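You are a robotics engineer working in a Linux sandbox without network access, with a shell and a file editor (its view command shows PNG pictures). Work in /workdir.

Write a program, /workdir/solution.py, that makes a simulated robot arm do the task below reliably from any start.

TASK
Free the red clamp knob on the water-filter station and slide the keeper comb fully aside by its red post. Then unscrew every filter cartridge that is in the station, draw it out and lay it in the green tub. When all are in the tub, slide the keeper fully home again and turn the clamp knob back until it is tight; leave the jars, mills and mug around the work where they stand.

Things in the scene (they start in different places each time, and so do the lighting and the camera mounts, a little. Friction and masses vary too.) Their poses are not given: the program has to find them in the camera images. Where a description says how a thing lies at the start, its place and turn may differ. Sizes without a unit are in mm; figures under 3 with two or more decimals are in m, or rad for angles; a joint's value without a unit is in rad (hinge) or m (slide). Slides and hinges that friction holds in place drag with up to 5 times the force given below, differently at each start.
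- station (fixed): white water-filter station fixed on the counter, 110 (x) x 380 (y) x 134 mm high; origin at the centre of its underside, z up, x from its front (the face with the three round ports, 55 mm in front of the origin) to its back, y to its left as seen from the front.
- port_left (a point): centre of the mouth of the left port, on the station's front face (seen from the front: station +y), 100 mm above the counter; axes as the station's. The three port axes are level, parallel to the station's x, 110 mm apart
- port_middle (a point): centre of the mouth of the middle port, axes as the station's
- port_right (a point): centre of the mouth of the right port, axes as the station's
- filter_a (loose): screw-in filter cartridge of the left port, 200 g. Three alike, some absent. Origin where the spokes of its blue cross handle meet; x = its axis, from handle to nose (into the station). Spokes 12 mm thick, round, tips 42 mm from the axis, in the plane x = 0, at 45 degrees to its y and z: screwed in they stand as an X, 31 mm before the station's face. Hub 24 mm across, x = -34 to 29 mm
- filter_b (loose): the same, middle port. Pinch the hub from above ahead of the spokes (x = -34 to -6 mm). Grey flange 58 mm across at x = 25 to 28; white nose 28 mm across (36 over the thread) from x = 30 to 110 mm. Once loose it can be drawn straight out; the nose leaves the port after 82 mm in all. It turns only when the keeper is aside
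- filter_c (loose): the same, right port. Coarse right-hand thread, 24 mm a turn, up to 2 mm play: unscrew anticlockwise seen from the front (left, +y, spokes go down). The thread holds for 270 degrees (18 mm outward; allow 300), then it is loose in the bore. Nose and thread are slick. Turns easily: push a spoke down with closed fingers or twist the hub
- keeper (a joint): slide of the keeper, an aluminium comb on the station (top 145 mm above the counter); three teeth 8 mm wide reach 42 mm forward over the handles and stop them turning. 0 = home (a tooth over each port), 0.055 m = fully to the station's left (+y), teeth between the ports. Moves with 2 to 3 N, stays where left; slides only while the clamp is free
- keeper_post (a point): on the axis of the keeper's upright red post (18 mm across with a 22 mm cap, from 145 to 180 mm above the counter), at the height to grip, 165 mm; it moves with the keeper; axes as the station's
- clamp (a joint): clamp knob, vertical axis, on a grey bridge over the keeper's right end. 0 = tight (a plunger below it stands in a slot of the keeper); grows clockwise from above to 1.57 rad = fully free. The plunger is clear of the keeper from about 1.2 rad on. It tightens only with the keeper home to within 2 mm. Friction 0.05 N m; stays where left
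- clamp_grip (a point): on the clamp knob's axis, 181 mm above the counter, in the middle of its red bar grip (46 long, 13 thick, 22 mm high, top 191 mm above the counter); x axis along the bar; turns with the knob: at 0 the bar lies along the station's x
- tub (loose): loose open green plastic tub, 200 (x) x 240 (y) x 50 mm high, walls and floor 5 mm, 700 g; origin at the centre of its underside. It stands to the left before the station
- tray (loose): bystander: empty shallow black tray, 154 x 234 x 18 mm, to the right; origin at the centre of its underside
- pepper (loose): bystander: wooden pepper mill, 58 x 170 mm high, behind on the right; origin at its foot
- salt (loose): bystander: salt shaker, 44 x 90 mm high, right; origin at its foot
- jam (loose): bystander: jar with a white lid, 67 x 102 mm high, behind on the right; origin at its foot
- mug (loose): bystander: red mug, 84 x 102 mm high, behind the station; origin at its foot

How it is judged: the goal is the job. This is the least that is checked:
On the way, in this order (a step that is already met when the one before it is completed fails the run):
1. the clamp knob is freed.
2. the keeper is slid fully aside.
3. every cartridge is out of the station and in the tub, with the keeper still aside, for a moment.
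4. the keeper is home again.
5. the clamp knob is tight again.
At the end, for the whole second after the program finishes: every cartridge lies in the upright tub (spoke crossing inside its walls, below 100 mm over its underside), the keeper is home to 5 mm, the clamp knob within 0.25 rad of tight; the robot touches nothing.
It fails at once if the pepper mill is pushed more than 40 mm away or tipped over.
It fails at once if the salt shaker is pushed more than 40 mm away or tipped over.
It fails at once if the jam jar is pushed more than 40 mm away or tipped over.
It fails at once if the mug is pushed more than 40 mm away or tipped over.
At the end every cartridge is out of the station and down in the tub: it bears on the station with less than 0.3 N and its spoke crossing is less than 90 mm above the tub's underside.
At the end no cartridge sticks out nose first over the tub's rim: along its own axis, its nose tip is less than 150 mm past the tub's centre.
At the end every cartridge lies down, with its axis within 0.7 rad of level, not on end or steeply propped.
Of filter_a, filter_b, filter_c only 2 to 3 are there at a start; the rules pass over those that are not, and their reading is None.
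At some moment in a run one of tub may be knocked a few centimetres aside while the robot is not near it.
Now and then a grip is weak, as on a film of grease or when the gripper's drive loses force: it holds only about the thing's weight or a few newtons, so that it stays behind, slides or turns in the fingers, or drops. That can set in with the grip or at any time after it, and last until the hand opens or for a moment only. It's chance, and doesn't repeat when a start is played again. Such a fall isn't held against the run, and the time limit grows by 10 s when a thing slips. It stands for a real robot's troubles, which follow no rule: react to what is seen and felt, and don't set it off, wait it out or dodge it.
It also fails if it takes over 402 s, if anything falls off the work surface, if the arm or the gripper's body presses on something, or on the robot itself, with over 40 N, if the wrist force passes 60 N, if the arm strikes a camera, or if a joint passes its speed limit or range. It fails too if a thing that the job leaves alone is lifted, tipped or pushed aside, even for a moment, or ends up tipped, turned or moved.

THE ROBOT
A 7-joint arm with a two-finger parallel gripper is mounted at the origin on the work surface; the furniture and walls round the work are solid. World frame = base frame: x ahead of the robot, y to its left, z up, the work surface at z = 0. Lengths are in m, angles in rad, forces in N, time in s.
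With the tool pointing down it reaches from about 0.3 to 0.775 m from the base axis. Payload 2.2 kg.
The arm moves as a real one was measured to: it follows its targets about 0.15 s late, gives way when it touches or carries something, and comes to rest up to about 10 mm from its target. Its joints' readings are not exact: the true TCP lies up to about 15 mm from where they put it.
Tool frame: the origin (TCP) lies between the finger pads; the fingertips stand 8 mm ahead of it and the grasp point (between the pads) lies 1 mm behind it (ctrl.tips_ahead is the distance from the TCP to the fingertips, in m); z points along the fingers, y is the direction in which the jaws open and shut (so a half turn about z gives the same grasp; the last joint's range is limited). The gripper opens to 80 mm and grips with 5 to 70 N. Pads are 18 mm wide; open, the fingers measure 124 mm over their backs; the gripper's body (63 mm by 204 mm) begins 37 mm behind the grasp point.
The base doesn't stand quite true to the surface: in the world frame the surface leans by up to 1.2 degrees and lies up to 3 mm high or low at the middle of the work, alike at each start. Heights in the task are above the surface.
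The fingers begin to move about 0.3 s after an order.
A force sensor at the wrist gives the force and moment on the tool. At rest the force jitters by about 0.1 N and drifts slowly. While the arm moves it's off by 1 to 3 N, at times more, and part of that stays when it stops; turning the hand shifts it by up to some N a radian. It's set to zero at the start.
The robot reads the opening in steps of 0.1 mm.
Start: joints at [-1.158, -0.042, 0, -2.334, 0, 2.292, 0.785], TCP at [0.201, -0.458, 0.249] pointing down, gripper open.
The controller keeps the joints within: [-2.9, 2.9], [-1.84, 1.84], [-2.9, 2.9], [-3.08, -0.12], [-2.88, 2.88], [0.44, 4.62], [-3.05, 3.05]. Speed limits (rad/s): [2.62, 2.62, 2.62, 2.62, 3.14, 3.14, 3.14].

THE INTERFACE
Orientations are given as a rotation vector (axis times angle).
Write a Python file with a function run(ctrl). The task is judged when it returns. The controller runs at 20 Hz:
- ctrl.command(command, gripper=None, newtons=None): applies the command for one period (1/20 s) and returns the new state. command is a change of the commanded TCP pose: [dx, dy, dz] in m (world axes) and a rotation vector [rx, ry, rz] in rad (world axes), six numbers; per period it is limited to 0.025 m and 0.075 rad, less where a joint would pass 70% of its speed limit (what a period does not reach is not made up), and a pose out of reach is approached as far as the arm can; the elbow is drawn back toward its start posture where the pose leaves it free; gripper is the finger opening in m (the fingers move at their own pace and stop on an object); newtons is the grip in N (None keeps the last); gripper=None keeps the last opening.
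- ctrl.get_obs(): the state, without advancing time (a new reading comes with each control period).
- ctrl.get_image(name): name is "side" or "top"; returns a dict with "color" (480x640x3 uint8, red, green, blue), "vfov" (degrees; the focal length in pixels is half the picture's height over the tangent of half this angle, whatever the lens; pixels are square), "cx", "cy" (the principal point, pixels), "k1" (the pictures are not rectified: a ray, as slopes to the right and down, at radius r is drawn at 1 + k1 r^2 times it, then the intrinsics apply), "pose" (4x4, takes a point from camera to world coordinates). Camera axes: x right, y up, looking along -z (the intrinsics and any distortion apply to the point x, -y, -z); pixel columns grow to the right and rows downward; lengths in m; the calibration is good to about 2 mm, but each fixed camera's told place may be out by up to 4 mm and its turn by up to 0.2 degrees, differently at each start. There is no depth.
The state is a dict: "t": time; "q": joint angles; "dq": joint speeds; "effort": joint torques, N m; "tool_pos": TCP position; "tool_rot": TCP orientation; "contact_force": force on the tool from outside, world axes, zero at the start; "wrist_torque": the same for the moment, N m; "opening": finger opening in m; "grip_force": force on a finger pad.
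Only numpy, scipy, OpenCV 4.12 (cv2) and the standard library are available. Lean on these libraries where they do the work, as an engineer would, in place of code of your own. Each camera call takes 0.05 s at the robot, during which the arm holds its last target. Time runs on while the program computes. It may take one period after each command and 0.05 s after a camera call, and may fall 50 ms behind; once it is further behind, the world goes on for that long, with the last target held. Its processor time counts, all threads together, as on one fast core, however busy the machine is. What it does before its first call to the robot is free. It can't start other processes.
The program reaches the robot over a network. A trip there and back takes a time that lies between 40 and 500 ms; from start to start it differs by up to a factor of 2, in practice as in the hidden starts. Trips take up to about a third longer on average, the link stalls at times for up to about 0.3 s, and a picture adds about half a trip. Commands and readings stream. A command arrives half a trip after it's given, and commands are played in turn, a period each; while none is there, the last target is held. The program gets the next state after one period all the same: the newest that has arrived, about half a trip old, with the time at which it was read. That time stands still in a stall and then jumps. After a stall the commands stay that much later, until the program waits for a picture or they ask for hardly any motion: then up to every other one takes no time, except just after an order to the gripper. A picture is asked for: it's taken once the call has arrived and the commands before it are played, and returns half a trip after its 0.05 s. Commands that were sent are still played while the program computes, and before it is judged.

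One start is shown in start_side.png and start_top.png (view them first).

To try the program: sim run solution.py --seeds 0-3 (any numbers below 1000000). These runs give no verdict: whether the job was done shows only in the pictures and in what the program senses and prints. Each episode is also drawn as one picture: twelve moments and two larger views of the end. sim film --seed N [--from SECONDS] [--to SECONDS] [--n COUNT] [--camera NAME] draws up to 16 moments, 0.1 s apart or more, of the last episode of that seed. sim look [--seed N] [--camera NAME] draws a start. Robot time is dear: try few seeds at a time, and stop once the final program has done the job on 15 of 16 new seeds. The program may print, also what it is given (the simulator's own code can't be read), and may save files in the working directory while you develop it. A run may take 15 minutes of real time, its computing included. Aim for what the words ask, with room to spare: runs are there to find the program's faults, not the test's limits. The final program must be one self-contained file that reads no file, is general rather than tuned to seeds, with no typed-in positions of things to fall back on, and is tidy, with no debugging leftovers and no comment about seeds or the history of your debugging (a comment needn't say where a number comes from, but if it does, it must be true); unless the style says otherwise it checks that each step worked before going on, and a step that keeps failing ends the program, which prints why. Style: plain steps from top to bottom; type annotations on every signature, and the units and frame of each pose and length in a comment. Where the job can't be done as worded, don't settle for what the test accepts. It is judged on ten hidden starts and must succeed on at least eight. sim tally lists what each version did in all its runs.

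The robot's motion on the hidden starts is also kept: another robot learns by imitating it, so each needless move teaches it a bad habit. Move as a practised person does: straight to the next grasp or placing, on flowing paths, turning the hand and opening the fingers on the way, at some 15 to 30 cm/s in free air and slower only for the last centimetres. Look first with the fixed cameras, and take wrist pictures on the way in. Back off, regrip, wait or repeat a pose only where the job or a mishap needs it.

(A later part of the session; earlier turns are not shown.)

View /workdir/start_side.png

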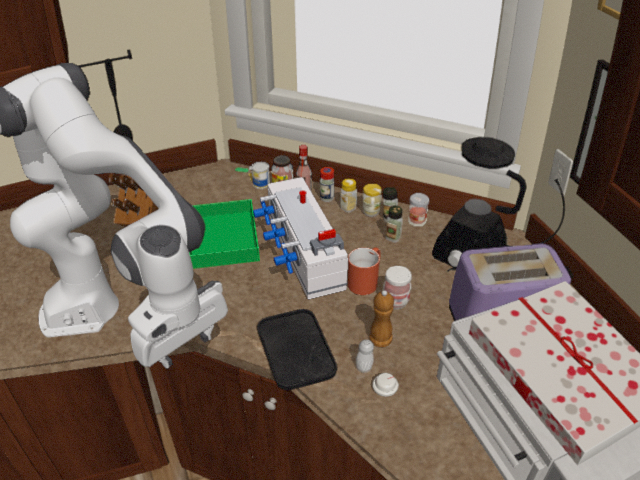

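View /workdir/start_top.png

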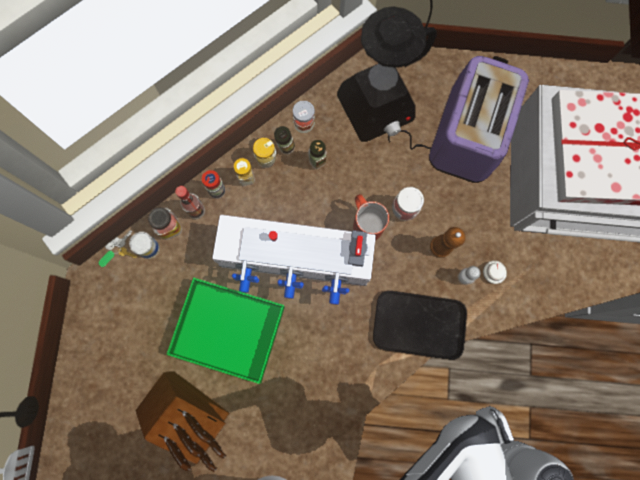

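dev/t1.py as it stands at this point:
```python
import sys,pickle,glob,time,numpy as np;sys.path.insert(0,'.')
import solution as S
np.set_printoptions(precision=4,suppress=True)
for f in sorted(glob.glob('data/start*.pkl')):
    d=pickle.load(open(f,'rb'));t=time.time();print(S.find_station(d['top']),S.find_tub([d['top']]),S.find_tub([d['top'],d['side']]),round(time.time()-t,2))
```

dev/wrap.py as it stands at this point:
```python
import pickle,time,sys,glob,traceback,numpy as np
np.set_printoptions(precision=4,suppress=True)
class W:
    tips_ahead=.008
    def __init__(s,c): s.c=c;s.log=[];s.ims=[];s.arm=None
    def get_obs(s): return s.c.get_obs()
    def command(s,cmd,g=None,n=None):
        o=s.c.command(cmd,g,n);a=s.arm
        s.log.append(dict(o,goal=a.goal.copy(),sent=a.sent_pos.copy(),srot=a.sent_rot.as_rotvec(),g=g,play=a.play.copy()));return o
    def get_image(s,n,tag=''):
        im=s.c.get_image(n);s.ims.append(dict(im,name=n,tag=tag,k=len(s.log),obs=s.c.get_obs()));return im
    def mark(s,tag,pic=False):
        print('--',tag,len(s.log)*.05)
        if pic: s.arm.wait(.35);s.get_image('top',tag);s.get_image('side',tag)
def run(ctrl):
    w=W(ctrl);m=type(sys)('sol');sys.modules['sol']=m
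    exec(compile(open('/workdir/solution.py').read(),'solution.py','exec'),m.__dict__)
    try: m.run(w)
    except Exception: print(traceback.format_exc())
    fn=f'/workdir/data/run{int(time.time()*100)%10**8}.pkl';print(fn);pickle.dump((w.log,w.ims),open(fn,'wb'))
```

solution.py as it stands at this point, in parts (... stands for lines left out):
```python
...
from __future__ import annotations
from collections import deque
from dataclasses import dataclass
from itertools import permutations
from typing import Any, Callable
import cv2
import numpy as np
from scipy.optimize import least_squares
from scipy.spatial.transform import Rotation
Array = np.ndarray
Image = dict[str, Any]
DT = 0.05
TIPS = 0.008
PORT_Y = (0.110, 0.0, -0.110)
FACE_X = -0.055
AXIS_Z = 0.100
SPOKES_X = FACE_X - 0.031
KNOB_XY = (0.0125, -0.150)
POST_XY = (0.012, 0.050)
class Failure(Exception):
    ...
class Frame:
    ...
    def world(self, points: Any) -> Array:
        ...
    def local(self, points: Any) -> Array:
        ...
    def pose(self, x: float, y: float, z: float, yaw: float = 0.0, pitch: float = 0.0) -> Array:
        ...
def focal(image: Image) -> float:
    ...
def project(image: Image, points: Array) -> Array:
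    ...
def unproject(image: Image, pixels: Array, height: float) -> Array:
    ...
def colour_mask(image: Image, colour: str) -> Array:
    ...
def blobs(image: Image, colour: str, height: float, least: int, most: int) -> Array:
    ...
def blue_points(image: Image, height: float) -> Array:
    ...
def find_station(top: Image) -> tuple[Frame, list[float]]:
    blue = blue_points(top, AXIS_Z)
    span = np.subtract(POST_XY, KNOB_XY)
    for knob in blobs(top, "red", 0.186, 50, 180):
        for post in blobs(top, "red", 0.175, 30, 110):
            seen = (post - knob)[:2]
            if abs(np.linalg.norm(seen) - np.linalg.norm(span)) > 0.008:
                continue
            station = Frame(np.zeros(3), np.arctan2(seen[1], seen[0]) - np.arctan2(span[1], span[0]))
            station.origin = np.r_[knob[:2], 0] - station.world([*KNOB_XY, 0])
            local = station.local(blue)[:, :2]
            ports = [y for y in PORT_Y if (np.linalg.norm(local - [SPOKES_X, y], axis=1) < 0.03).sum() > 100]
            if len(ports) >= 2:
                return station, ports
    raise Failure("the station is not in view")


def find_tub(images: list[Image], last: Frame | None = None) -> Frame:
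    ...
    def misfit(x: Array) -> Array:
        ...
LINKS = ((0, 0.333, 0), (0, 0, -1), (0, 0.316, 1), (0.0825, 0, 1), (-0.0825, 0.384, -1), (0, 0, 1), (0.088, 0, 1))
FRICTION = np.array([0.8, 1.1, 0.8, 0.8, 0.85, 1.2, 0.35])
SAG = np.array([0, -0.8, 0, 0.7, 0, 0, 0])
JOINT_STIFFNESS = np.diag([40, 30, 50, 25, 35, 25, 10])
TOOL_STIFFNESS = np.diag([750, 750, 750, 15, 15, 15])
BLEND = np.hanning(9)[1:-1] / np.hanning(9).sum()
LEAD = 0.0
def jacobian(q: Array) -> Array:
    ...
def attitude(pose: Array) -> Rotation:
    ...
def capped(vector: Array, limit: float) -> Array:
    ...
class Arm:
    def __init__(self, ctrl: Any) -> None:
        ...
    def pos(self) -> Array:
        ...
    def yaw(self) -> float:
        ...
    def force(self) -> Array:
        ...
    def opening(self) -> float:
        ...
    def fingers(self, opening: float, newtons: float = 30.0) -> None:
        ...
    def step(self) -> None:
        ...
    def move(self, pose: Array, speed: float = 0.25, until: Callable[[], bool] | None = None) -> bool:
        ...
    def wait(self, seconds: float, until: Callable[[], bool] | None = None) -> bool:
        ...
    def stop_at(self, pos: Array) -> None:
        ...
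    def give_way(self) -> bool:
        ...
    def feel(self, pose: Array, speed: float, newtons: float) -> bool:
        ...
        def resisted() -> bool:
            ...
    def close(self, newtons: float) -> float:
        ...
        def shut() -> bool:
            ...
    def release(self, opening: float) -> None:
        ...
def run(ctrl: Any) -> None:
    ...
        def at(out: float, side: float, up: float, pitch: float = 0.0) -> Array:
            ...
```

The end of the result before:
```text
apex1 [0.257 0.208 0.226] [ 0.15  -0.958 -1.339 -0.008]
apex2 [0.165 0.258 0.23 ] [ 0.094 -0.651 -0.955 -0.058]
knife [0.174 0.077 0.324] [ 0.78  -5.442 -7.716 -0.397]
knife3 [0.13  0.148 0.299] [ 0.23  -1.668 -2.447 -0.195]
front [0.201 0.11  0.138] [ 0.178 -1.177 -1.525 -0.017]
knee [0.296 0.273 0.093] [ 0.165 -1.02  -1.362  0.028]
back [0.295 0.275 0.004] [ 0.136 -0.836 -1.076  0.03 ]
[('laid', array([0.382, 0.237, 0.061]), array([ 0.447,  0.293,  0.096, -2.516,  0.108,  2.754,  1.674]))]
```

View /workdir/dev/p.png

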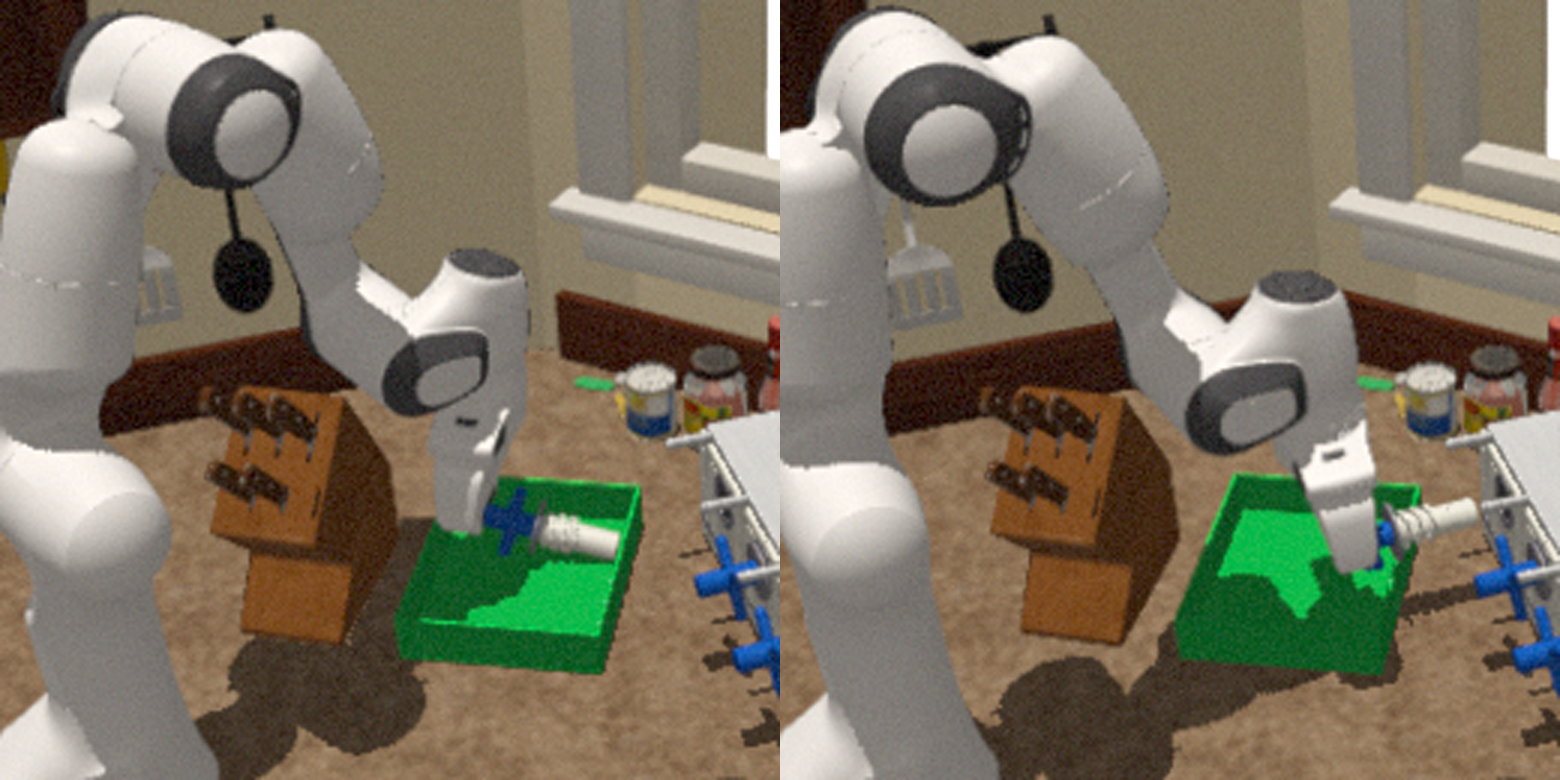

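```bash
cd /workdir; cat > solution.py <<'E'
"""Unlock the water-filter station, move its cartridges into the green tub, lock it again.

Lengths are in m, angles in rad, forces in N. The frames are:
  world    the robot's base frame as the top camera sees it, heights above the counter
  arm      the same frame as the joint readings give it; touching the station ties it to world
  station, tub, cartridge    as in the task
A pose is [x, y, z, yaw, lean] of the TCP in the arm frame. At yaw = lean = 0 the fingers point
down and the jaws open along y; a positive lean tips the top of the hand towards its own +x.
"""
from __future__ import annotations

from collections import deque
from dataclasses import dataclass, field
from itertools import product
from typing import Any, Callable

import cv2
import numpy as np
from scipy.optimize import least_squares
from scipy.spatial.transform import Rotation

Array = np.ndarray
Image = dict[str, Any]

# The station's build (m, station frame). KNOB and POST were measured in pictures.
PORTS_Y = (0.110, 0.0, -0.110)
AXIS_Z = 0.100
SPOKES_X = -0.086  # plane of the spokes of a cartridge that is screwed in
KNOB_X, KNOB_Y, KNOB_BASE_Z = 0.0125, -0.150, 0.170  # the base is the disc under the bar
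POST_X, POST_Y, POST_Z = 0.012, 0.050, 0.165  # with the keeper home
KEEPER_TOP_Z = 0.145
KEEPER_TRAVEL = 0.055

# The cartridge (m, along its axis).
NOSE_X = 0.110
PINCH_X = -0.022
QUARTER_TURN = 0.006  # travel of the thread in a quarter turn
UNSCREWED = 0.020  # travel by which it is loose

TIPS = 0.008  # m from the TCP to the fingertips
LOOKOUT = np.array([0.56, -0.37, 0.30, 0.0, 0.0])  # pose that leaves both cameras a free view
TRIES = 4  # for the knob and for the keeper
MISHAPS = 8  # for all cartridges together


class Mishap(Exception):
    """A step went wrong and may be tried again."""


class Failure(Exception):
    """The job cannot go on."""


@dataclass
class Frame:
    """An upright frame."""

    origin: Array  # m, world
    yaw: float  # rad, world

    def world(self, points: Any) -> Array:
        """Points (m) from this frame to world."""
        return Rotation.from_euler("z", self.yaw).apply(points) + self.origin

    def local(self, points: Array) -> Array:
        """Points (m) from world to this frame."""
        return Rotation.from_euler("z", -self.yaw).apply(points - self.origin)


@dataclass
class Cartridge:
    """A cartridge that has yet to be moved."""

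    frame: Frame  # at the spoke crossing, x level and towards the nose
    slope: float = 0.0  # rad, nose down
    port_y: float | None = None  # m, station frame; None once it has left its port
    unscrewed: bool = False

    def along(self, x: Any) -> Array:
        """Points (m, world) on the axis, x m from the spokes towards the nose."""
        return self.frame.world(np.multiply.outer(x, [np.cos(self.slope), 0, -np.sin(self.slope)]))


@dataclass
class Scene:
    """What is known about the work."""

    station: Frame
    tub: Frame
    waiting: list[Cartridge]
    laid: list[Array] = field(default_factory=list)  # spoke crossing and nose tip of each, m, tub frame
    keeper: float = 0.0  # m aside
    shift: Array = field(default_factory=lambda: np.zeros(3))  # m, arm minus world at the knob
    rise: float = 0.0  # m per m along the station's y by which the counter rises in the arm frame

    def pose(self, frame: Frame, x: float, y: float, z: float, yaw: float = 0.0, lean: float = 0.0) -> Array:
        """The pose that puts the TCP at x, y, z (m) of the frame, turned by yaw against it."""
        point = frame.world([x, y, z])
        point[2] += self.rise * (self.station.local(point)[1] - KNOB_Y)
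        return np.r_[point + self.shift, frame.yaw + yaw, lean]

    def locate(self, frame: Frame, position: Array) -> Array:
        """A position (m) from the arm frame to the given frame."""
        point = position - self.shift
        point[2] -= self.rise * (self.station.local(point)[1] - KNOB_Y)
        return frame.local(point)


# ---------------------------------------------------------------- seeing

def focal(image: Image) -> float:
    """Focal length in pixels."""
    return image["color"].shape[0] / 2 / np.tan(np.radians(image["vfov"]) / 2)


def project(image: Image, points: Array) -> Array:
    """Pixels (column, row) of points (m, world)."""
    seen = (points - image["pose"][:3, 3]) @ image["pose"][:3, :3]
    slopes = seen[..., :2] * [1, -1] / -seen[..., 2:]
    slopes *= 1 + image["k1"] * (slopes**2).sum(axis=-1, keepdims=True)
    return slopes * focal(image) + [image["cx"], image["cy"]]


def unproject(image: Image, pixels: Array, height: Any) -> Array:
    """Points (m, world) where the pixels' rays are at the given height (m)."""
    matrix = np.array([[focal(image), 0, image["cx"]], [0, focal(image), image["cy"]], [0, 0, 1]])
    pixels = np.asarray(pixels, float).reshape(-1, 1, 2)
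    slopes = cv2.undistortPoints(pixels, matrix, np.array([image["k1"], 0, 0, 0]))[:, 0]
    rays = np.c_[slopes * [1, -1], -np.ones(len(slopes))] @ image["pose"][:3, :3].T
    eye = image["pose"][:3, 3]
    return eye + rays * (height - eye[2]) / rays[:, 2:]


def colour_mask(image: Image, colour: str) -> Array:
    """1 where the picture is red, green, blue or white, lit or shaded."""
    r, g, b = cv2.split(cv2.GaussianBlur(image["color"], (0, 0), 0.7).astype(np.float32))
    if colour == "red":
        mask = (r - np.maximum(g, b) > 45) & (np.maximum(g, b) < 0.52 * r) & (g - b < 0.15 * r)
    elif colour == "green":
        mask = (g - np.maximum(r, b) > 12) & (np.maximum(r, b) < 0.72 * g)
    elif colour == "blue":
        mask = (b - r > 22) & (r < 0.6 * b) & (g < 0.85 * b)
    else:
        darkest = np.minimum(np.minimum(r, g), b)
        mask = (darkest > 50) & (darkest > 0.78 * np.maximum(np.maximum(r, g), b))
    return mask.astype(np.uint8)


def depth_map(image: Image, colour: str) -> Array:
    """How many pixels deep each pixel lies in a patch of the colour."""
    return cv2.distanceTransform(colour_mask(image, colour), cv2.DIST_L2, 5)


def sample(image: Image, values: Array, points: Array) -> Array:
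    """A map's values where the points (m, world; rows x columns x 3) appear in the image."""
    return cv2.remap(values, project(image, points).astype(np.float32), None, cv2.INTER_LINEAR)


def red_blobs(top: Image, height: float, least: int, most: int) -> Array:
    """Centres (m, world, at the given height) of the red patches of least to most pixels."""
    _, _, stats, centres = cv2.connectedComponentsWithStats(colour_mask(top, "red"))
    areas = stats[:, cv2.CC_STAT_AREA]
    centres = centres[(areas >= least) & (areas <= most)]
    return unproject(top, centres, height) if len(centres) else np.zeros((0, 3))


def find_station(top: Image) -> tuple[Frame, list[Cartridge]]:
    """The station, from the red knob and post that have blue handles before them, and its cartridges."""
    blue = depth_map(top, "blue")
    span = complex(POST_X - KNOB_X, POST_Y - KNOB_Y)  # m, station frame
    for knob, post in product(red_blobs(top, 0.186, 50, 180), red_blobs(top, 0.175, 30, 110)):
        seen = complex(*(post - knob)[:2])  # m, world
        if abs(abs(seen) - abs(span)) > 0.008:
            continue
        station = Frame(np.zeros(3), float(np.angle(seen / span)))
        station.origin = np.r_[knob[:2], 0] - station.world([KNOB_X, KNOB_Y, 0])
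        cartridges = [Cartridge(Frame(station.world([SPOKES_X, y, AXIS_Z]), station.yaw), port_y=y) for y in PORTS_Y]
        cartridges = [c for c in cartridges if sample(top, blue, c.along([[PINCH_X]])).item() > 1.5]
        if len(cartridges) >= 2:
            return station, cartridges
    raise Failure("the station is not in view")


def find_keeper(top: Image, station: Frame) -> float | None:
    """How far (m) the keeper is aside, if its post is in view."""
    for x, y, _ in (station.local(post) for post in red_blobs(top, 0.175, 30, 110)):
        if abs(x - POST_X) < 0.01 and -0.01 < y - POST_Y < KEEPER_TRAVEL + 0.01:
            return y - POST_Y
    return None


def find_tub(images: list[Image], last: Frame | None = None) -> Frame:
    """Fit the tub's silhouette to the green outlines. With a last place known, part of it may be hidden."""
    corners = np.array(list(product((-0.1, 0.1), (-0.12, 0.12), (0.004, 0.054))))  # m, tub frame
    outlines = []
    for image in images:
        contours, _ = cv2.findContours(colour_mask(image, "green"), cv2.RETR_EXTERNAL, cv2.CHAIN_APPROX_NONE)
        parts = [contour[::3, 0] for contour in contours if cv2.contourArea(contour) > 200]
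        if parts:
            outlines.append((image, np.vstack(parts).astype(float)))
    if not outlines:
        if last is None:
            raise Failure("the tub is not in view")
        return last
    if last is None:
        (x, y), (width, length), turn = cv2.minAreaRect(unproject(*outlines[0], 0.05)[:, :2].astype(np.float32))
        last = Frame(np.array([x, y, 0]), np.radians((turn + (180 if width > length else 90)) % 180 - 90))
    start = np.r_[last.origin[:2], last.yaw]

    def misfit(place: Array, slack: float) -> Array:
        """Pixels between outline and silhouette; an outline far inside it is the edge of something in front."""
        gaps = [(place - start) * [15, 15, 2]]
        for view, outline in outlines:
            pixels = project(view, Frame(np.r_[place[:2], 0], place[2]).world(corners))
            hull = pixels[cv2.convexHull(pixels.astype(np.float32), returnPoints=False)[:, 0]]
            edges = np.roll(hull, -1, axis=0) - hull
            normals = edges[:, ::-1] * [1, -1] / np.linalg.norm(edges, axis=1, keepdims=True)
            outside = (outline @ normals.T - (hull * normals).sum(axis=1)).max(axis=1) + 0.3
            gaps.append(np.where(outside > 0, outside, slack * np.tanh(outside / slack)))
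        return np.concatenate(gaps)

    def fit(place: Array, slack: float) -> Any:
        return least_squares(misfit, place, args=(slack,), x_scale=[1, 1, 8], xtol=1e-3, max_nfev=12)

    best = min(fit(start, 1.5), fit(fit(start, 8.0).x, 1.5), key=lambda result: result.cost).x
    return Frame(np.r_[best[:2], 0], best[2])


def blue_centre(mask: Array, pixel: Array, radius: float) -> Array:
    """The middle (pixels) of the blue handle at the pixel."""
    pixels = np.argwhere(mask)[:, ::-1]
    for _ in range(4):
        near = pixels[np.linalg.norm(pixels - pixel, axis=1) < radius]
        pixel = near.mean(axis=0) if len(near) else pixel
    return pixel


def find_cartridges(top: Image, side: Image, count: int) -> list[Cartridge]:
    """Up to count cartridges, wherever they lie: the blue handle gives the place, the white nose the direction."""
    views = [(image, depth_map(image, "blue"), depth_map(image, "white")) for image in (top, side)]
    top_blue, side_blue = views[0][1], views[1][1]
    yaws, slopes = np.meshgrid(np.radians(np.arange(-110, 250, 3)), np.radians(np.arange(-60, 86, 5)))
    yaws, slopes = yaws.ravel(), slopes.ravel()
    axes = np.c_[np.cos(yaws) * np.cos(slopes), np.sin(yaws) * np.cos(slopes), -np.sin(slopes)]
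    heights = np.arange(0.025, 0.125, 0.002)[:, None]  # m, world
    peaks = cv2.GaussianBlur(top_blue, (0, 0), 2)
    cartridges = []
    while len(cartridges) < count and peaks.max() > 2.0:
        pixel = blue_centre(top_blue, np.array(cv2.minMaxLoc(peaks)[3]), 16)
        for spot in (pixel, cv2.minMaxLoc(peaks)[3]):
            cv2.circle(peaks, np.round(spot).astype(int), 18, 0, -1)

        # The side camera tells the height along the top camera's ray.
        ray = unproject(top, pixel, heights)
        match = sample(side, cv2.GaussianBlur(side_blue, (0, 0), 3), ray[None])[0]
        centre = ray[np.argmax(match)] if match.max() > 0.8 else unproject(top, pixel, 0.035)[0]

        nose = centre + axes[:, None] * np.arange(0.045, 0.111, 0.008)[:, None]
        hub = centre + axes[:, None] * np.array([-0.024, -0.016, 0.014])[:, None]
        score = -10.0 * (nose[:, -1, 2] < 0.0) - 0.2 * np.abs(slopes - 0.15)
        for weight, (image, blue, white) in zip((2, 1), views):
            score += weight * np.minimum(sample(image, white, nose), 4.5).mean(axis=1)
            score += weight * np.minimum(sample(image, blue, hub), 4.0).mean(axis=1)
        best = np.argmax(score)
        cartridges.append(Cartridge(Frame(centre + 0.003 * axes[best], yaws[best]), slopes[best]))
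    return cartridges


def shows(image: Image, colour: str, points: Array, radius: int) -> Array:
    """For each point (m, world), the share of the pixels within the radius that have the colour."""
    share = cv2.blur(colour_mask(image, colour).astype(np.float32), (2 * radius + 1, 2 * radius + 1))
    return sample(image, share, points[None])[0]


# ---------------------------------------------------------------- moving

DT = 0.05  # s, control period
TURN_RATE = 1.2  # rad/s
BLEND = np.hanning(9)[1:-1] / np.hanning(9).sum()  # rounds the corners between moves
FORCE_LIMIT = 30.0  # N
# Modified Denavit-Hartenberg a (m), d (m) and the sine of the twist, for each joint.
LINKS = ((0, 0.333, 0), (0, 0, -1), (0, 0.316, 1), (0.0825, 0, 1), (-0.0825, 0.384, -1), (0, 0, 1), (0.088, 0, 1))
# A spring model of how the arm falls short of its target; friction and sag (N m) are fitted to recorded moves.
JOINT_STIFFNESS = np.diag([40, 30, 50, 25, 35, 25, 10])
TOOL_STIFFNESS = np.diag([750, 750, 750, 15, 15, 15])
FRICTION = np.array([0.5, 1.1, 0.5, 0.8, 0.85, 1.3, 0.35])
SAG = np.array([0.3, -0.8, 0.3, 0.7, 0.0, 0.0, 0.0])


def jacobian(q: Array) -> Array:
    """TCP motion (m and rad, arm frame) per joint motion."""
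    turn, origin, axes, origins = np.eye(3), np.zeros(3), [], []
    for (a, d, twist), angle in zip(LINKS, q):
        flat, c, s = float(twist == 0), np.cos(angle), np.sin(angle)
        origin = origin + turn @ [a, -d * twist, d * flat]
        turn = turn @ [[c, -s, 0], [s * flat, c * flat, -twist], [s * twist, c * twist, flat]]
        axes.append(turn[:, 2])
        origins.append(origin)
    tcp = origin + 0.21 * turn[:, 2]
    return np.vstack([np.cross(axes, tcp - np.array(origins)).T, np.transpose(axes)])


def attitude(pose: Array) -> Rotation:
    """The tool's orientation at a pose."""
    return Rotation.from_euler("xyz", [np.pi, pose[4], pose[3]])


def capped(vector: Array, limit: float) -> Array:
    """The vector, shortened to the limit if it is longer."""
    return vector * min(1.0, limit / (np.linalg.norm(vector) + 1e-12))


def above(pose: Array, height: float) -> Array:
    """The pose raised by height (m)."""
    return pose + [0, 0, height, 0, 0]


class Arm:
    """Streams moves that flow into each other, and makes up for the joints' friction."""

    def __init__(self, ctrl: Any) -> None:
        self.ctrl = ctrl
        self.state = ctrl.get_obs()
        self.sent_position = self.position.copy()  # m, arm frame: the controller's target
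        self.sent_attitude = Rotation.from_rotvec(self.state["tool_rot"])
        self.aim = np.r_[self.position, self.yaw, 0.0]  # pose on the path with corners
        self.aims = np.tile(self.aim, (len(BLEND), 1))
        self.goal = self.aim.copy()  # pose on the rounded path
        self.sliding = np.zeros(7)  # -1 to 1: the way each joint last moved
        self.readings = deque([self.state], maxlen=8)  # the newest states, none twice
        self.spread = self.opening  # m, the width the fingers were last opened to
        self.grip = (self.spread, 30.0)  # m and N

    @property
    def position(self) -> Array:
        """TCP, m, arm frame."""
        return self.state["tool_pos"]

    @property
    def yaw(self) -> float:
        """Of the hand, rad, arm frame."""
        x_axis = Rotation.from_rotvec(self.state["tool_rot"]).apply([1, 0, 0])
        return float(np.arctan2(x_axis[1], x_axis[0]))

    @property
    def opening(self) -> float:
        """Between the pads, m."""
        return self.state["opening"]

    def recent(self, key: str, count: int) -> Array:
        """The last count readings of one quantity, oldest first."""
        return np.array([state[key] for state in self.readings])[-count:]

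    def step(self) -> None:
        """One control period towards the aim."""
        self.aims = np.vstack([self.aims[1:], self.aim])
        goal = BLEND @ self.aims
        motion = np.r_[goal[:3] - self.goal[:3], (attitude(goal) * attitude(self.goal).inv()).as_rotvec()]
        self.goal = goal

        jac = jacobian(self.state["q"])
        turning = np.linalg.lstsq(jac, motion, rcond=None)[0]
        self.sliding = np.clip(self.sliding + np.clip(turning / 0.0015, -0.7, 0.7), -1, 1)
        lead = jac @ np.linalg.solve(JOINT_STIFFNESS + jac.T @ TOOL_STIFFNESS @ jac, FRICTION * self.sliding + SAG)

        shift = capped(goal[:3] + lead[:3] - self.sent_position, 0.022)
        spin = capped((Rotation.from_rotvec(lead[3:]) * attitude(goal) * self.sent_attitude.inv()).as_rotvec(), 0.07)
        self.sent_position += shift
        self.sent_attitude = Rotation.from_rotvec(spin) * self.sent_attitude
        self.state = self.ctrl.command(np.r_[shift, spin], *self.grip)
        if self.state["t"] > self.readings[-1]["t"]:
            self.readings.append(self.state)

    def move(self, pose: Array, speed: float = 0.25, until: Callable[[], Any] | None = None) -> bool:
        """Head straight for the pose at speed (m/s). True if until() ended the move early."""
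        change = pose - self.aim
        seconds = max(np.linalg.norm(change[:3]) / speed, np.linalg.norm(change[3:]) / TURN_RATE)
        count = max(1, round(seconds / DT))
        for _ in range(count):
            self.aim = self.aim + change / count
            self.step()
            if until and until():
                return True
            if np.linalg.norm(self.recent("contact_force", 2), axis=1).min() > FORCE_LIMIT:
                self.stop()
                raise Mishap("the hand ran into something")
        return False

    def wait(self, seconds: float, until: Callable[[], Any] | None = None) -> bool:
        """Keep the aim. True if until() ended the wait early."""
        for _ in range(round(seconds / DT)):
            self.step()
            if until and until():
                return True
        return False

    def stop(self) -> None:
        """Stay where the TCP is, without pressing on."""
        self.aim = np.r_[self.position, self.goal[3:]]
        self.goal = self.aim.copy()
        self.aims[:] = self.aim
        self.sliding[:6] = 0

    def give_way(self) -> None:
        """Let the level position follow a fixed thing that the fingers hold."""
        shift = 0.2 * (self.position - self.goal[:3])[:2]  # m, arm frame
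        self.aim[:2] += shift
        self.goal[:2] += shift
        self.aims[:, :2] += shift
        self.sliding[:6] *= 0.7

    def touch_down(self, pose: Array, speed: float, newtons: float) -> bool:
        """Lower towards the pose and stop on contact. True if there was one."""
        rest = np.median(self.recent("contact_force", 8)[:, 2])

        def touched() -> bool:
            return self.recent("contact_force", 2)[:, 2].min() - rest > newtons

        found = self.move(pose, speed, touched) or self.wait(0.45, touched)
        if found:
            self.stop()
        return found

    def open(self, width: float) -> None:
        """Order the fingers to a width (m); they move while the arm does."""
        self.spread = width
        self.grip = (width, self.grip[1])

    def release(self, width: float) -> None:
        """Open to a width (m) and wait until the fingers start to let go."""
        held = self.opening
        self.open(max(width, min(held + 0.012, 0.08)))
        self.wait(1.0, lambda: self.opening > held + 0.001)

    def squeeze(self, newtons: float) -> None:
        """Order the fingers shut."""
        self.grip = (0.0, newtons)

    def close(self, newtons: float) -> float:
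        """Shut the fingers, letting the hand centre itself on what they find. Returns its width (m)."""

        def shut() -> bool:
            if self.state["grip_force"] > 3:
                self.give_way()
            return self.opening < self.spread - 0.003 and np.ptp(self.recent("opening", 3)) < 0.0003

        self.squeeze(newtons)
        self.wait(2.5, shut)
        return self.opening

    def look(self, camera: str) -> Image:
        """Finish the move under way and take a picture."""
        while not np.allclose(self.goal, self.aim, atol=0.001):
            self.step()
        image = self.ctrl.get_image(camera)
        self.state = self.ctrl.get_obs()
        return image


# ---------------------------------------------------------------- knob and keeper

def holds_bar(arm: Arm) -> bool:
    """The pads lie flat on the knob's 13 mm bar, so the bar points the way the hand does."""
    return 0.011 < arm.opening < 0.0145


def twist_knob(arm: Arm, scene: Scene, yaw: float) -> bool:
    """Turn the gripped knob to a yaw (rad, station frame). True if it got there."""
    for _ in range(TRIES):
        end = scene.station.yaw + yaw
        for angle in np.linspace(arm.aim[3], end, round(abs(end - arm.aim[3]) / TURN_RATE / DT) + 2)[1:]:
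            arm.aim[3] = angle
            arm.step()
            arm.give_way()
        arm.wait(1.0, lambda: arm.give_way() or abs(arm.yaw - end) < 0.08)
        if holds_bar(arm):
            return abs(arm.yaw - end) < 0.13
        print("the knob slipped: gripping it again")
        arm.release(0.065)
        arm.move(scene.pose(scene.station, KNOB_X, KNOB_Y, KNOB_BASE_Z + TIPS + 0.004, -np.pi / 4), 0.05)
        arm.close(40)
    return False


def free_knob(arm: Arm, scene: Scene) -> None:
    """Turn the knob free. Touching and gripping it tells where the station is in the arm frame."""
    station = scene.station
    seated = KNOB_BASE_Z + TIPS  # m, TCP height with the fingertips on the knob's base
    arm.open(0.038)
    arm.move(scene.pose(station, KNOB_X - 0.03, KNOB_Y - 0.02, seated + 0.06), 0.28)
    arm.move(scene.pose(station, KNOB_X, KNOB_Y, seated + 0.045), 0.12)
    arm.move(scene.pose(station, KNOB_X, KNOB_Y, seated + 0.022), 0.07)
    if not arm.touch_down(scene.pose(station, KNOB_X, KNOB_Y, seated - 0.025), 0.028, 3.5):
        raise Failure("the fingers did not find the knob")
    scene.shift[2] = arm.position[2] - seated
    arm.move(above(arm.aim, 0.004), 0.05)

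    for _ in range(TRIES):
        width = arm.close(30)
        if holds_bar(arm):
            break
        print("the fingers missed the knob's bar")
        scene.shift[2] += -0.021 if width < 0.011 else 0.006  # they stood on the bar, or beside the base
        arm.release(0.07)
        arm.wait(0.5)
        arm.move(scene.pose(station, KNOB_X, KNOB_Y, seated + 0.004), 0.05)
    else:
        raise Failure("the knob's bar could not be gripped")
    off_y = scene.locate(station, arm.position)[1] - KNOB_Y  # m, station frame
    scene.shift += station.world([0, off_y, 0]) - station.origin

    if not twist_knob(arm, scene, -np.pi / 2 - 0.04):
        raise Failure("the knob does not turn free")
    off_x = scene.locate(station, arm.position)[0] - KNOB_X  # m, station frame
    scene.shift += station.world([off_x, 0, 0]) - station.origin
    arm.release(0.044)
    arm.move(scene.pose(station, KNOB_X, KNOB_Y, seated + 0.042, -np.pi / 2), 0.15)


def tighten_knob(arm: Arm, scene: Scene) -> bool:
    """Turn the knob back. If it does not get tight, leave it free and return False."""
    grip = scene.pose(scene.station, KNOB_X, KNOB_Y, KNOB_BASE_Z + TIPS + 0.004, -np.pi / 2)
    arm.move(above(grip, 0.04))
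    arm.move(grip, 0.08)
    arm.close(40)
    tight = twist_knob(arm, scene, 0.05)
    if not tight:
        twist_knob(arm, scene, -np.pi / 2)
    arm.release(0.044)
    arm.move(above(arm.aim, 0.05), 0.15)
    return tight


def reach_post(arm: Arm, scene: Scene, gauge: bool = False) -> None:
    """Put the open fingers round the post. To gauge is to touch the keeper, for the counter's rise."""
    station, y = scene.station, POST_Y + scene.keeper
    seated = KEEPER_TOP_Z + TIPS  # m, TCP height with the fingertips on the keeper
    arm.open(0.044)
    arm.move(scene.pose(station, POST_X, y, POST_Z + 0.05))
    if gauge:
        arm.move(scene.pose(station, POST_X, y, seated + 0.012), 0.1)
        if not arm.touch_down(scene.pose(station, POST_X, y, seated - 0.015), 0.028, 3.5):
            raise Failure("the fingers did not find the keeper")
        scene.rise = np.clip((scene.locate(station, arm.position)[2] - seated) / (y - KNOB_Y), -0.035, 0.035)
        arm.move(above(arm.aim, 0.006), 0.05)
    else:
        arm.move(scene.pose(station, POST_X, y, POST_Z), 0.1)


def slide_keeper(arm: Arm, scene: Scene, end: float) -> None:
    """With the fingers round the post, push the keeper against its stop at end (m aside)."""
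    station = scene.station
    way = 1.0 if end > 0 else -1.0
    forward = station.world([0, way, 0]) - station.origin

    def at_stop() -> bool:
        travel = np.ptp(arm.recent("tool_pos", 4) @ forward)
        push = -arm.state["contact_force"] @ forward
        near = way * (scene.locate(station, arm.position)[1] - POST_Y - end) > -0.008
        return push > 24 or (near and push > 8 and travel < 0.0008)

    for _ in range(TRIES):
        arm.close(60)
        height = scene.locate(station, arm.aim[:3])[2]  # m, station frame
        if not arm.move(scene.pose(station, POST_X, POST_Y + end, height), 0.07, at_stop):
            beyond = scene.pose(station, POST_X, POST_Y + end + way * 0.04, height)
            arm.move(beyond, 0.04, at_stop) or arm.wait(0.5, at_stop)
        stopped = at_stop()
        arm.stop()
        loose = max(arm.opening - 0.018, 0) / 2  # m by which the post trails the TCP
        scene.keeper = scene.locate(station, arm.position)[1] - POST_Y - way * loose
        done = stopped and 0.015 < arm.opening < 0.024 and abs(scene.keeper - end) < 0.007
        arm.release(0.044)
        if done:
            scene.shift += 0.5 * (scene.keeper - end) * way * forward
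            scene.keeper = end
            arm.move(scene.pose(station, POST_X, POST_Y + end, POST_Z + 0.045), 0.15)
            return
        print("the keeper is not at its stop: gripping the post again")
        arm.move(scene.pose(station, POST_X, POST_Y + np.clip(scene.keeper, 0, KEEPER_TRAVEL), POST_Z), 0.05)
    raise Failure("the keeper does not slide to its stop")


# ---------------------------------------------------------------- cartridges

# Fingertip paths across the handle: m to the left of its axis, m above it, speed in m/s.
# The shut fingers act as one tooth of a rack, and stay between the keeper's teeth.
PRESS = ((0.016, 0.036, 0.10), (0.027, 0.009, 0.06))  # lays the upper left spoke of the X level
BEHIND = ((0.026, 0.044, 0.15), (0.015, 0.055, 0.15), (-0.018, 0.055, 0.15), (-0.028, 0.046, 0.11))  # over the upright one
QUARTER = ((-0.027, 0.027, 0.09), (-0.017, 0.019, 0.09), (0.016, 0.019, 0.09), (0.027, 0.009, 0.06))  # lays that level
EIGHTH = ((-0.027, 0.031, 0.09), (-0.018, 0.024, 0.09), (0.004, 0.024, 0.07))  # leaves an X, which lies without rolling


def unscrew(arm: Arm, scene: Scene, cartridge: Cartridge) -> None:
    """Wind the cartridge out of its thread with the shut fingers."""
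    station = scene.station
    out = max(SPOKES_X - station.local(cartridge.frame.origin)[0], 0.0)  # m it has come out

    def tips_at(left: float, up: float) -> Array:
        return scene.pose(station, SPOKES_X - min(out, UNSCREWED), cartridge.port_y + left, AXIS_Z + up + TIPS)

    def sweep(path: tuple[tuple[float, float, float], ...]) -> None:
        for left, up, speed in path:
            arm.move(tips_at(left, up), speed)

    arm.squeeze(30)
    arm.move(tips_at(0.014, max(0.065, scene.locate(station, arm.aim[:3])[2] - AXIS_Z - TIPS - 0.01)))
    sweep(PRESS)
    out += QUARTER_TURN / 2
    for _ in range(max(1, round((UNSCREWED - out) / QUARTER_TURN))):
        arm.wait(0.15)
        out += QUARTER_TURN / 2
        sweep(BEHIND + QUARTER)
        out += QUARTER_TURN / 2
    arm.wait(0.15)
    sweep(BEHIND + EIGHTH)
    cartridge.frame.origin = station.world([SPOKES_X - UNSCREWED, cartridge.port_y, AXIS_Z])

    arm.open(0.046)
    arm.move(scene.pose(cartridge.frame, PINCH_X, 0.0, 0.03), 0.08)
    arm.wait(1.0, lambda: arm.opening > 0.004)


def pinch(arm: Arm, scene: Scene, cartridge: Cartridge, approach: bool) -> float:
    """Grip the hub ahead of the spokes. Returns by how much (rad) the nose hangs below square to the hand."""
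    lean = float(np.clip(cartridge.slope, -0.3, 0.45)) if cartridge.port_y is None else 0.0
    grip = scene.pose(Frame(cartridge.along(PINCH_X), cartridge.frame.yaw), 0, 0, 0.001, lean=lean)
    if approach:
        arm.open(0.05)
        arm.move(above(grip, max(0.21 - grip[2], 0.1)))
        arm.move(above(grip, 0.06), 0.15)
        if arm.touch_down(grip, 0.05, 7.0) and arm.position[2] > grip[2] + 0.012:
            raise Mishap("something is in the way of the hub")
    else:
        arm.move(grip, 0.08)
    if not 0.019 < arm.close(65) < 0.03:
        raise Mishap("the fingers missed the hub")
    return cartridge.slope - lean


def check_hold(arm: Arm) -> None:
    """The hub must still be between the pads."""
    if arm.opening < 0.018:
        arm.stop()
        raise Mishap("the cartridge slipped out of the fingers")


def draw_out(arm: Arm, scene: Scene, cartridge: Cartridge) -> None:
    """Pull the pinched cartridge straight out of its port, gently until it is seen to come."""
    station = scene.station
    start = scene.locate(station, arm.position)  # m, station frame

    def comes() -> bool:
        return start[0] - scene.locate(station, arm.position)[0] > 0.008

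    first = scene.pose(station, start[0] - 0.026, start[1], AXIS_Z + 0.003)
    if not (arm.move(first, 0.05, comes) or arm.wait(1.0, comes)):
        arm.stop()
        raise Mishap("the thread still holds")
    clear = SPOKES_X + PINCH_X - 0.082 - 0.022  # m, station frame: the nose is 22 mm out of the port
    arm.move(scene.pose(station, min(clear, start[0] - 0.026), cartridge.port_y, AXIS_Z + 0.006), 0.14,
             lambda: check_hold(arm))


def free_slot(scene: Scene) -> tuple[float, float]:
    """Where (m, tub frame) to put the next spoke crossing: from left to right, staggered so the spokes interleave."""
    count = len(scene.laid) + len(scene.waiting)
    edge = 0.066 if count > 2 or any(abs(axis[0, 1] - axis[1, 1]) > 0.01 for axis in scene.laid) else 0.045
    options = np.linspace(edge, -edge, 13)
    taken = np.array([np.linspace(*axis[:, 1], 8) for axis in scene.laid] + [np.ones(8)]).ravel()
    room = np.minimum(np.abs(options[:, None] - taken).min(axis=1), 2 * edge / max(count - 1, 1) - 0.001)
    return -0.031 - 0.010 * len(scene.laid), options[np.argmax(room)]


def track_tub(arm: Arm, scene: Scene, side: Image) -> None:
    """Find the tub anew if the side picture shows that it has moved."""
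    seen = find_tub([side], scene.tub)
    if np.linalg.norm(seen.origin - scene.tub.origin) > 0.012 or abs(seen.yaw - scene.tub.yaw) > 0.07:
        print("the tub has moved")
        scene.tub = find_tub([arm.look("top"), side], seen)


def check_level(arm: Arm, scene: Scene, side: Image) -> None:
    """The white nose must be seen ahead of the hand."""
    hand = Frame(scene.station.world(scene.locate(scene.station, arm.position)), arm.yaw)
    nose = hand.world([[x - PINCH_X, 0, -0.004] for x in (0.07, 0.08, 0.09)])
    check_hold(arm)
    if shows(side, "white", nose, 6).max() < 0.12:
        raise Mishap("the cartridge has turned in the fingers")


def lay(arm: Arm, scene: Scene, droop: float) -> None:
    """Carry the cartridge to the tub and set it down nose first. droop is what pinch() returned."""
    x, y = free_slot(scene)
    rest = np.median(arm.recent("wrist_torque", 5)[:, 2])

    def check_carry() -> None:
        check_hold(arm)
        if np.abs(arm.recent("wrist_torque", 3)[:, 2] - rest).min() > 0.15:
            arm.stop()
            raise Mishap("the nose caught on something")

    for last_try in (False, True):
        # Close to the base the hand leans further, which keeps the wrist above the knife block.
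        reach = np.linalg.norm(scene.tub.world([0, y, 0]))
        lean = float(np.interp(reach, [0.41, 0.55], [0.36, 0.18])) - min(droop, 0.1)
        height = max(0.019 + (NOSE_X - PINCH_X) * np.sin(lean + droop), 0.041)  # m, TCP as the nose lands
        down = scene.pose(scene.tub, x + PINCH_X, y, height, lean=lean)
        if not last_try:
            over = above(down, 0.07)
            over[4] = 0.7 * lean
            arm.move(over, 0.22, check_carry)
        arm.move(above(down, 0.055), 0.12)
        if not arm.touch_down(above(down, -0.004), 0.07, 4.0) or arm.position[2] < down[2] + 0.025:
            break
        if last_try:
            raise Mishap("the cartridge does not go down into the tub")
        print("the cartridge met something above the tub's floor")
        arm.move(above(arm.aim, 0.015), 0.08)
        track_tub(arm, scene, arm.look("side"))
        x, y = -0.041, y - 0.008 * np.sign(y)
    check_hold(arm)
    arm.release(0.036)
    scene.laid.append(np.array([[x, y, 0.037], [x + NOSE_X, y, 0.02]]))
    rise = above(arm.aim, 0.0)
    rise[2], rise[4] = scene.pose(scene.tub, x, y, 0.13)[2], 0.7 * lean
    arm.move(rise, 0.2)


def let_go(arm: Arm, scene: Scene) -> None:
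    """After a mishap: set down what still hangs in the fingers, and rise clear of everything."""
    x, _, z = scene.locate(scene.station, arm.position)
    if arm.grip[0] == 0 and arm.opening > 0.015:
        if x < SPOKES_X + PINCH_X - 0.08:
            arm.touch_down(above(arm.aim, min(0.065 - z, 0)), 0.06, 5.0)
        arm.release(0.046)
    rise = above(arm.aim, max(0.23 - scene.locate(scene.station, arm.aim[:3])[2], 0))
    arm.wait(0.4)
    arm.move(rise, 0.15)


def survey(arm: Arm, scene: Scene) -> None:
    """Move out of the cameras' way and sort the cartridges into those that lie well in the tub and the rest."""
    count = len(scene.waiting) + len(scene.laid)
    arm.move(LOOKOUT, 0.28)
    top, side = arm.look("top"), arm.look("side")
    scene.tub = find_tub([top], find_tub([top, side], scene.tub))
    keeper = find_keeper(top, scene.station)
    scene.keeper = scene.keeper if keeper is None else keeper
    cartridges = find_cartridges(top, side, count)
    if len(cartridges) < count:
        raise Failure("a cartridge is out of sight")

    scene.waiting, scene.laid = [], []
    for cartridge in cartridges:
        x, y, z = scene.station.local(cartridge.frame.origin)
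        port_y = min(PORTS_Y, key=lambda port: abs(port - y))
        axis = scene.tub.local(cartridge.along([0, NOSE_X]))
        if x > SPOKES_X - 0.082 and abs(y - port_y) < 0.02 and z > 0.065:
            height = AXIS_Z if x > SPOKES_X - 0.035 else min(z, AXIS_Z)
            x = scene.station.local(unproject(top, project(top, cartridge.frame.origin), height))[0, 0]
            frame = Frame(scene.station.world([x, port_y, height]), scene.station.yaw)
            scene.waiting.append(Cartridge(frame, port_y=port_y, unscrewed=SPOKES_X - x > UNSCREWED - 0.003))
        elif (np.abs(axis[:, :2]) < [0.103, 0.123]).all() and z < 0.075 and abs(cartridge.slope) < 0.5:
            scene.laid.append(axis)
        else:
            if z < 0.05:
                cartridge.frame.origin[2] = 0.035  # it rests on its spokes
            scene.waiting.append(cartridge)
    scene.waiting.sort(key=lambda c: -1.0 if c.port_y is None else -c.port_y)


def move_cartridge(arm: Arm, scene: Scene, cartridge: Cartridge) -> None:
    """Bring one cartridge into the tub, from its port or from where it fell."""
    if cartridge.port_y is None:
        droop = pinch(arm, scene, cartridge, approach=True)
        turn = abs(arm.aim[3] - scene.tub.yaw)
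        lifted = above(arm.aim, 0.0)
        lifted[2] = 0.15 if turn < 0.8 else 0.23
        arm.move(lifted, 0.15, lambda: check_hold(arm))
        if turn >= 0.8:
            arm.move(scene.pose(scene.tub, -0.05, 0, 0.22, lean=0.1), 0.2, lambda: check_hold(arm))
    else:
        if not cartridge.unscrewed:
            unscrew(arm, scene, cartridge)
        droop = pinch(arm, scene, cartridge, approach=cartridge.unscrewed)
        draw_out(arm, scene, cartridge)
        side = arm.look("side")
        check_level(arm, scene, side)
        track_tub(arm, scene, side)
    lay(arm, scene, droop)


def check_tub(arm: Arm, scene: Scene) -> None:
    """Every handle must be seen where it was laid."""
    side = arm.look("side")
    tub = find_tub([side], scene.tub)
    if shows(side, "blue", tub.world([axis[0] for axis in scene.laid]), 10).min() < 0.12:
        raise Mishap("a cartridge is not where it was laid")


def empty_station(arm: Arm, scene: Scene) -> None:
    """Move all cartridges into the tub, and end with the fingers round the keeper's post."""
    for _ in range(MISHAPS):
        try:
            if scene.keeper < KEEPER_TRAVEL - 0.005:
                reach_post(arm, scene)
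                slide_keeper(arm, scene, KEEPER_TRAVEL)
            while scene.waiting:
                move_cartridge(arm, scene, scene.waiting[0])
                scene.waiting.pop(0)
                if scene.waiting:
                    continue
                x, y, _ = scene.locate(scene.station, arm.aim[:3])
                arm.move(scene.pose(scene.station, (x + POST_X) / 2, (y + POST_Y + scene.keeper) / 2, POST_Z + 0.05))
            reach_post(arm, scene)
            arm.squeeze(60)
            check_tub(arm, scene)
            return
        except Mishap as mishap:
            print(f"{mishap}: taking a new look")
            let_go(arm, scene)
            survey(arm, scene)
    raise Failure("the cartridges keep going astray")


def lock_station(arm: Arm, scene: Scene) -> None:
    """With the fingers round the post, slide the keeper home and tighten the knob."""
    for _ in range(TRIES):
        slide_keeper(arm, scene, 0.0)
        if tighten_knob(arm, scene):
            return
        print("the knob did not get tight: pushing the keeper home again")
        reach_post(arm, scene)
    raise Failure("the knob does not get tight")


def run(ctrl: Any) -> None:
    """Do the job."""
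    arm = Arm(ctrl)
    try:
        top = arm.look("top")
        station, cartridges = find_station(top)
        scene = Scene(station, find_tub([top]), cartridges)

        free_knob(arm, scene)
        reach_post(arm, scene, gauge=True)
        slide_keeper(arm, scene, KEEPER_TRAVEL)
        empty_station(arm, scene)
        lock_station(arm, scene)
        print(f"done: {len(scene.laid)} cartridges in the tub, keeper home, knob tight")
    except (Failure, Mishap) as reason:
        print(f"stopped: {reason}")
    arm.wait(0.4)
E
cat > dev/wrap.py <<'E'
import pickle,time,sys,glob,traceback,numpy as np,os,json
np.set_printoptions(precision=4,suppress=True)
class W:
    tips_ahead=.008
    def __init__(s,c): s.c=c;s.log=[];s.ims=[];s.arm=None;s.tag='';s.fault=None;s.scene=None;s.marks=[]
    def get_obs(s): return s.c.get_obs()
    def command(s,cmd,g=None,n=None):
        if s.fault: g,n=s.fault(s,g,n)
        o=s.c.command(cmd,g,n);a=s.arm
        s.log.append(dict(o,goal=a.goal.copy(),sent=a.sent_position.copy(),srot=a.sent_attitude.as_rotvec(),g=g,play=a.sliding.copy(),tag=s.tag));return o
    def get_image(s,n):
        im=s.c.get_image(n);sc=s.scene;s.ims.append(dict(im,name=n,tag=s.tag,k=len(s.log),obs=s.c.get_obs(),scene=sc and dict(st=(sc.station.origin,sc.station.yaw),tub=(sc.tub.origin,sc.tub.yaw),shift=sc.shift.copy(),rise=sc.rise,laid=list(sc.laid))));return im
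def run(ctrl,fault=None,hook=None):
    w=W(ctrl);w.fault=fault;m=type(sys)('sol');sys.modules['sol']=m
    exec(compile(open('/workdir/solution.py').read(),'solution.py','exec'),m.__dict__)
    if hook: hook(m,w)
    i0=m.Arm.__init__
    def init(a,c): i0(a,c);w.arm=a
    m.Arm.__init__=init
    def trace(n):
        f=getattr(m,n)
        def g(arm,scene,*a,**k):
            w.scene=scene;old=w.tag;w.tag=n;k0=len(w.log);w.marks.append(n)
            try: return f(arm,scene,*a,**k)
            finally:
                w.tag=old;F=max([np.linalg.norm(l['contact_force']) for l in w.log[k0:]]+[0]);x=''
                if n in('pinch',): x=f'at {scene.locate(scene.station,arm.position)*1e3} open {arm.opening*1e3:.1f}'
                if n in('free_knob','slide_keeper'): x=f'shift {scene.shift*1e3} rise {scene.rise:.4f}'
                if n=='twist_knob': x=f'yaw {arm.yaw-scene.station.yaw:.3f} open {arm.opening*1e3:.1f}'
                if n=='survey': x=f'{scene.waiting} {scene.laid} keeper {scene.keeper}'
                print(f'  {n} {k0*.05:.1f}-{len(w.log)*.05:.1f} F{F:.0f} {x}')
        setattr(m,n,g)
    for n in 'free_knob twist_knob slide_keeper unscrew pinch draw_out lay let_go survey check_tub tighten_knob'.split(): trace(n)
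    try: m.run(w)
    except Exception: print(traceback.format_exc())
    w.tag='end';w.get_image('top');w.get_image('side')
    fn=f'/workdir/data/run{int(time.time()*100)%10**8}.pkl';print(fn);pickle.dump((w.log,w.ims),open(fn,'wb'))
E
python3 dev/t1.py | cut -c1-100; sim run dev/wrap.py --seeds 2-3
```

```text
seed 2: ran (2.08 s)
  peaks (forces smoothed over 0.04 s; joint_speed as a share of its limit): {'wrist_N': 0.06, 'joint_speed': 0.0}
  printed:
    Traceback (most recent call last):
      File "/workdir/dev/wrap.py", line 34, in run
        try: m.run(w)
             ~~~~~^^^
      File "solution.py", line 843, in run
        station, cartridges = find_station(top)
                              ~~~~~~~~~~~~^^^^^
      File "solution.py", line 178, in find_station
        cartridges = [c for c in cartridges if sample(top, blue, c.along([[PINCH_X]])).item() > 1.5]
                                                                 ~~~~~~~^^^^^^^^^^^^^
      File "solution.py", line 81, in along
        return self.frame.world(np.multiply.outer(x, [np.cos(self.slope), 0, -np.sin(self.slope)]))
               ~~~~~~~~~~~~~~~~^^^^^^^^^^^^^^^^^^^^^^^^^^^^^^^^^^^^^^^^^^^^^^^^^^^^^^^^^^^^^^^^^^^^
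      File "solution.py", line 63, in world
        return Rotation.from_euler("z", self.yaw).apply(points) + self.origin
               ~~~~~~~~~~~~~~~~~~~~~~~~~~~~~~~~~~~~~~~~^^^^^^^^
      File "scipy/spatial/transform/_rotation.pyx", line 2580, in scipy.spatial.transform._rotation.Rotation.apply
    ValueError: Expected input of shape (3,) or (P, 3), got (1, 1, 3).
    
    /workdir/data/run22608558.pkl
seed 3: ran (2.32 s)
  peaks (forces smoothed over 0.04 s; joint_speed as a share of its limit): {'wrist_N': 0.06, 'joint_speed': 0.0}
  printed:
    Traceback (most recent call last):
      File "/workdir/dev/wrap.py", line 34, in run
        try: m.run(w)
             ~~~~~^^^
      File "solution.py", line 843, in run
        station, cartridges = find_station(top)
                              ~~~~~~~~~~~~^^^^^
      File "solution.py", line 178, in find_station
        cartridges = [c for c in cartridges if sample(top, blue, c.along([[PINCH_X]])).item() > 1.5]
                                                                 ~~~~~~~^^^^^^^^^^^^^
      File "solution.py", line 81, in along
        return self.frame.world(np.multiply.outer(x, [np.cos(self.slope), 0, -np.sin(self.slope)]))
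               ~~~~~~~~~~~~~~~~^^^^^^^^^^^^^^^^^^^^^^^^^^^^^^^^^^^^^^^^^^^^^^^^^^^^^^^^^^^^^^^^^^^^
      File "solution.py", line 63, in world
        return Rotation.from_euler("z", self.yaw).apply(points) + self.origin
               ~~~~~~~~~~~~~~~~~~~~~~~~~~~~~~~~~~~~~~~~^^^^^^^^
      File "scipy/spatial/transform/_rotation.pyx", line 2580, in scipy.spatial.transform._rotation.Rotation.apply
    ValueError: Expected input of shape (3,) or (P, 3), got (1, 1, 3).
    
    /workdir/data/run22608550.pkl
2 run
Traceback (most recent call last):
  File "/workdir/dev/t1.py", line 5, in <module>
    d=pickle.load(open(f,'rb'));t=time.time();print(S.find_station(d['top']),S.find_tub([d['top']]),S.find_tub([d['top'],d['side']]),round(time.time()-t,2))
                                                    ~~~~~~~~~~~~~~^^^^^^^^^^
  File "/workdir/solution.py", line 178, in find_station
    cartridges = [c for c in cartridges if sample(top, blue, c.along([[PINCH_X]])).item() > 1.5]
                                                             ~~~~~~~^^^^^^^^^^^^^
  File "/workdir/solution.py", line 81, in along
    return self.frame.world(np.multiply.outer(x, [np.cos(self.slope), 0, -np.sin(self.slope)]))
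           ~~~~~~~~~~~~~~~~^^^^^^^^^^^^^^^^^^^^^^^^^^^^^^^^^^^^^^^^^^^^^^^^^^^^^^^^^^^^^^^^^^^^
  File "/workdir/solution.py", line 63, in world
    return Rotation.from_euler("z", self.yaw).apply(points) + self.origin
           ~~~~~~~~~~~~~~~~~~~~~~~~~~~~~~~~~~~~~~~~^^^^^^^^
  File "scipy/spatial/transform/_rotation.pyx", line 2580, in scipy.spatial.transform._rotation.Rotation.apply
ValueError: Expected input of shape (3,) or (P, 3), got (1, 1, 3).
```

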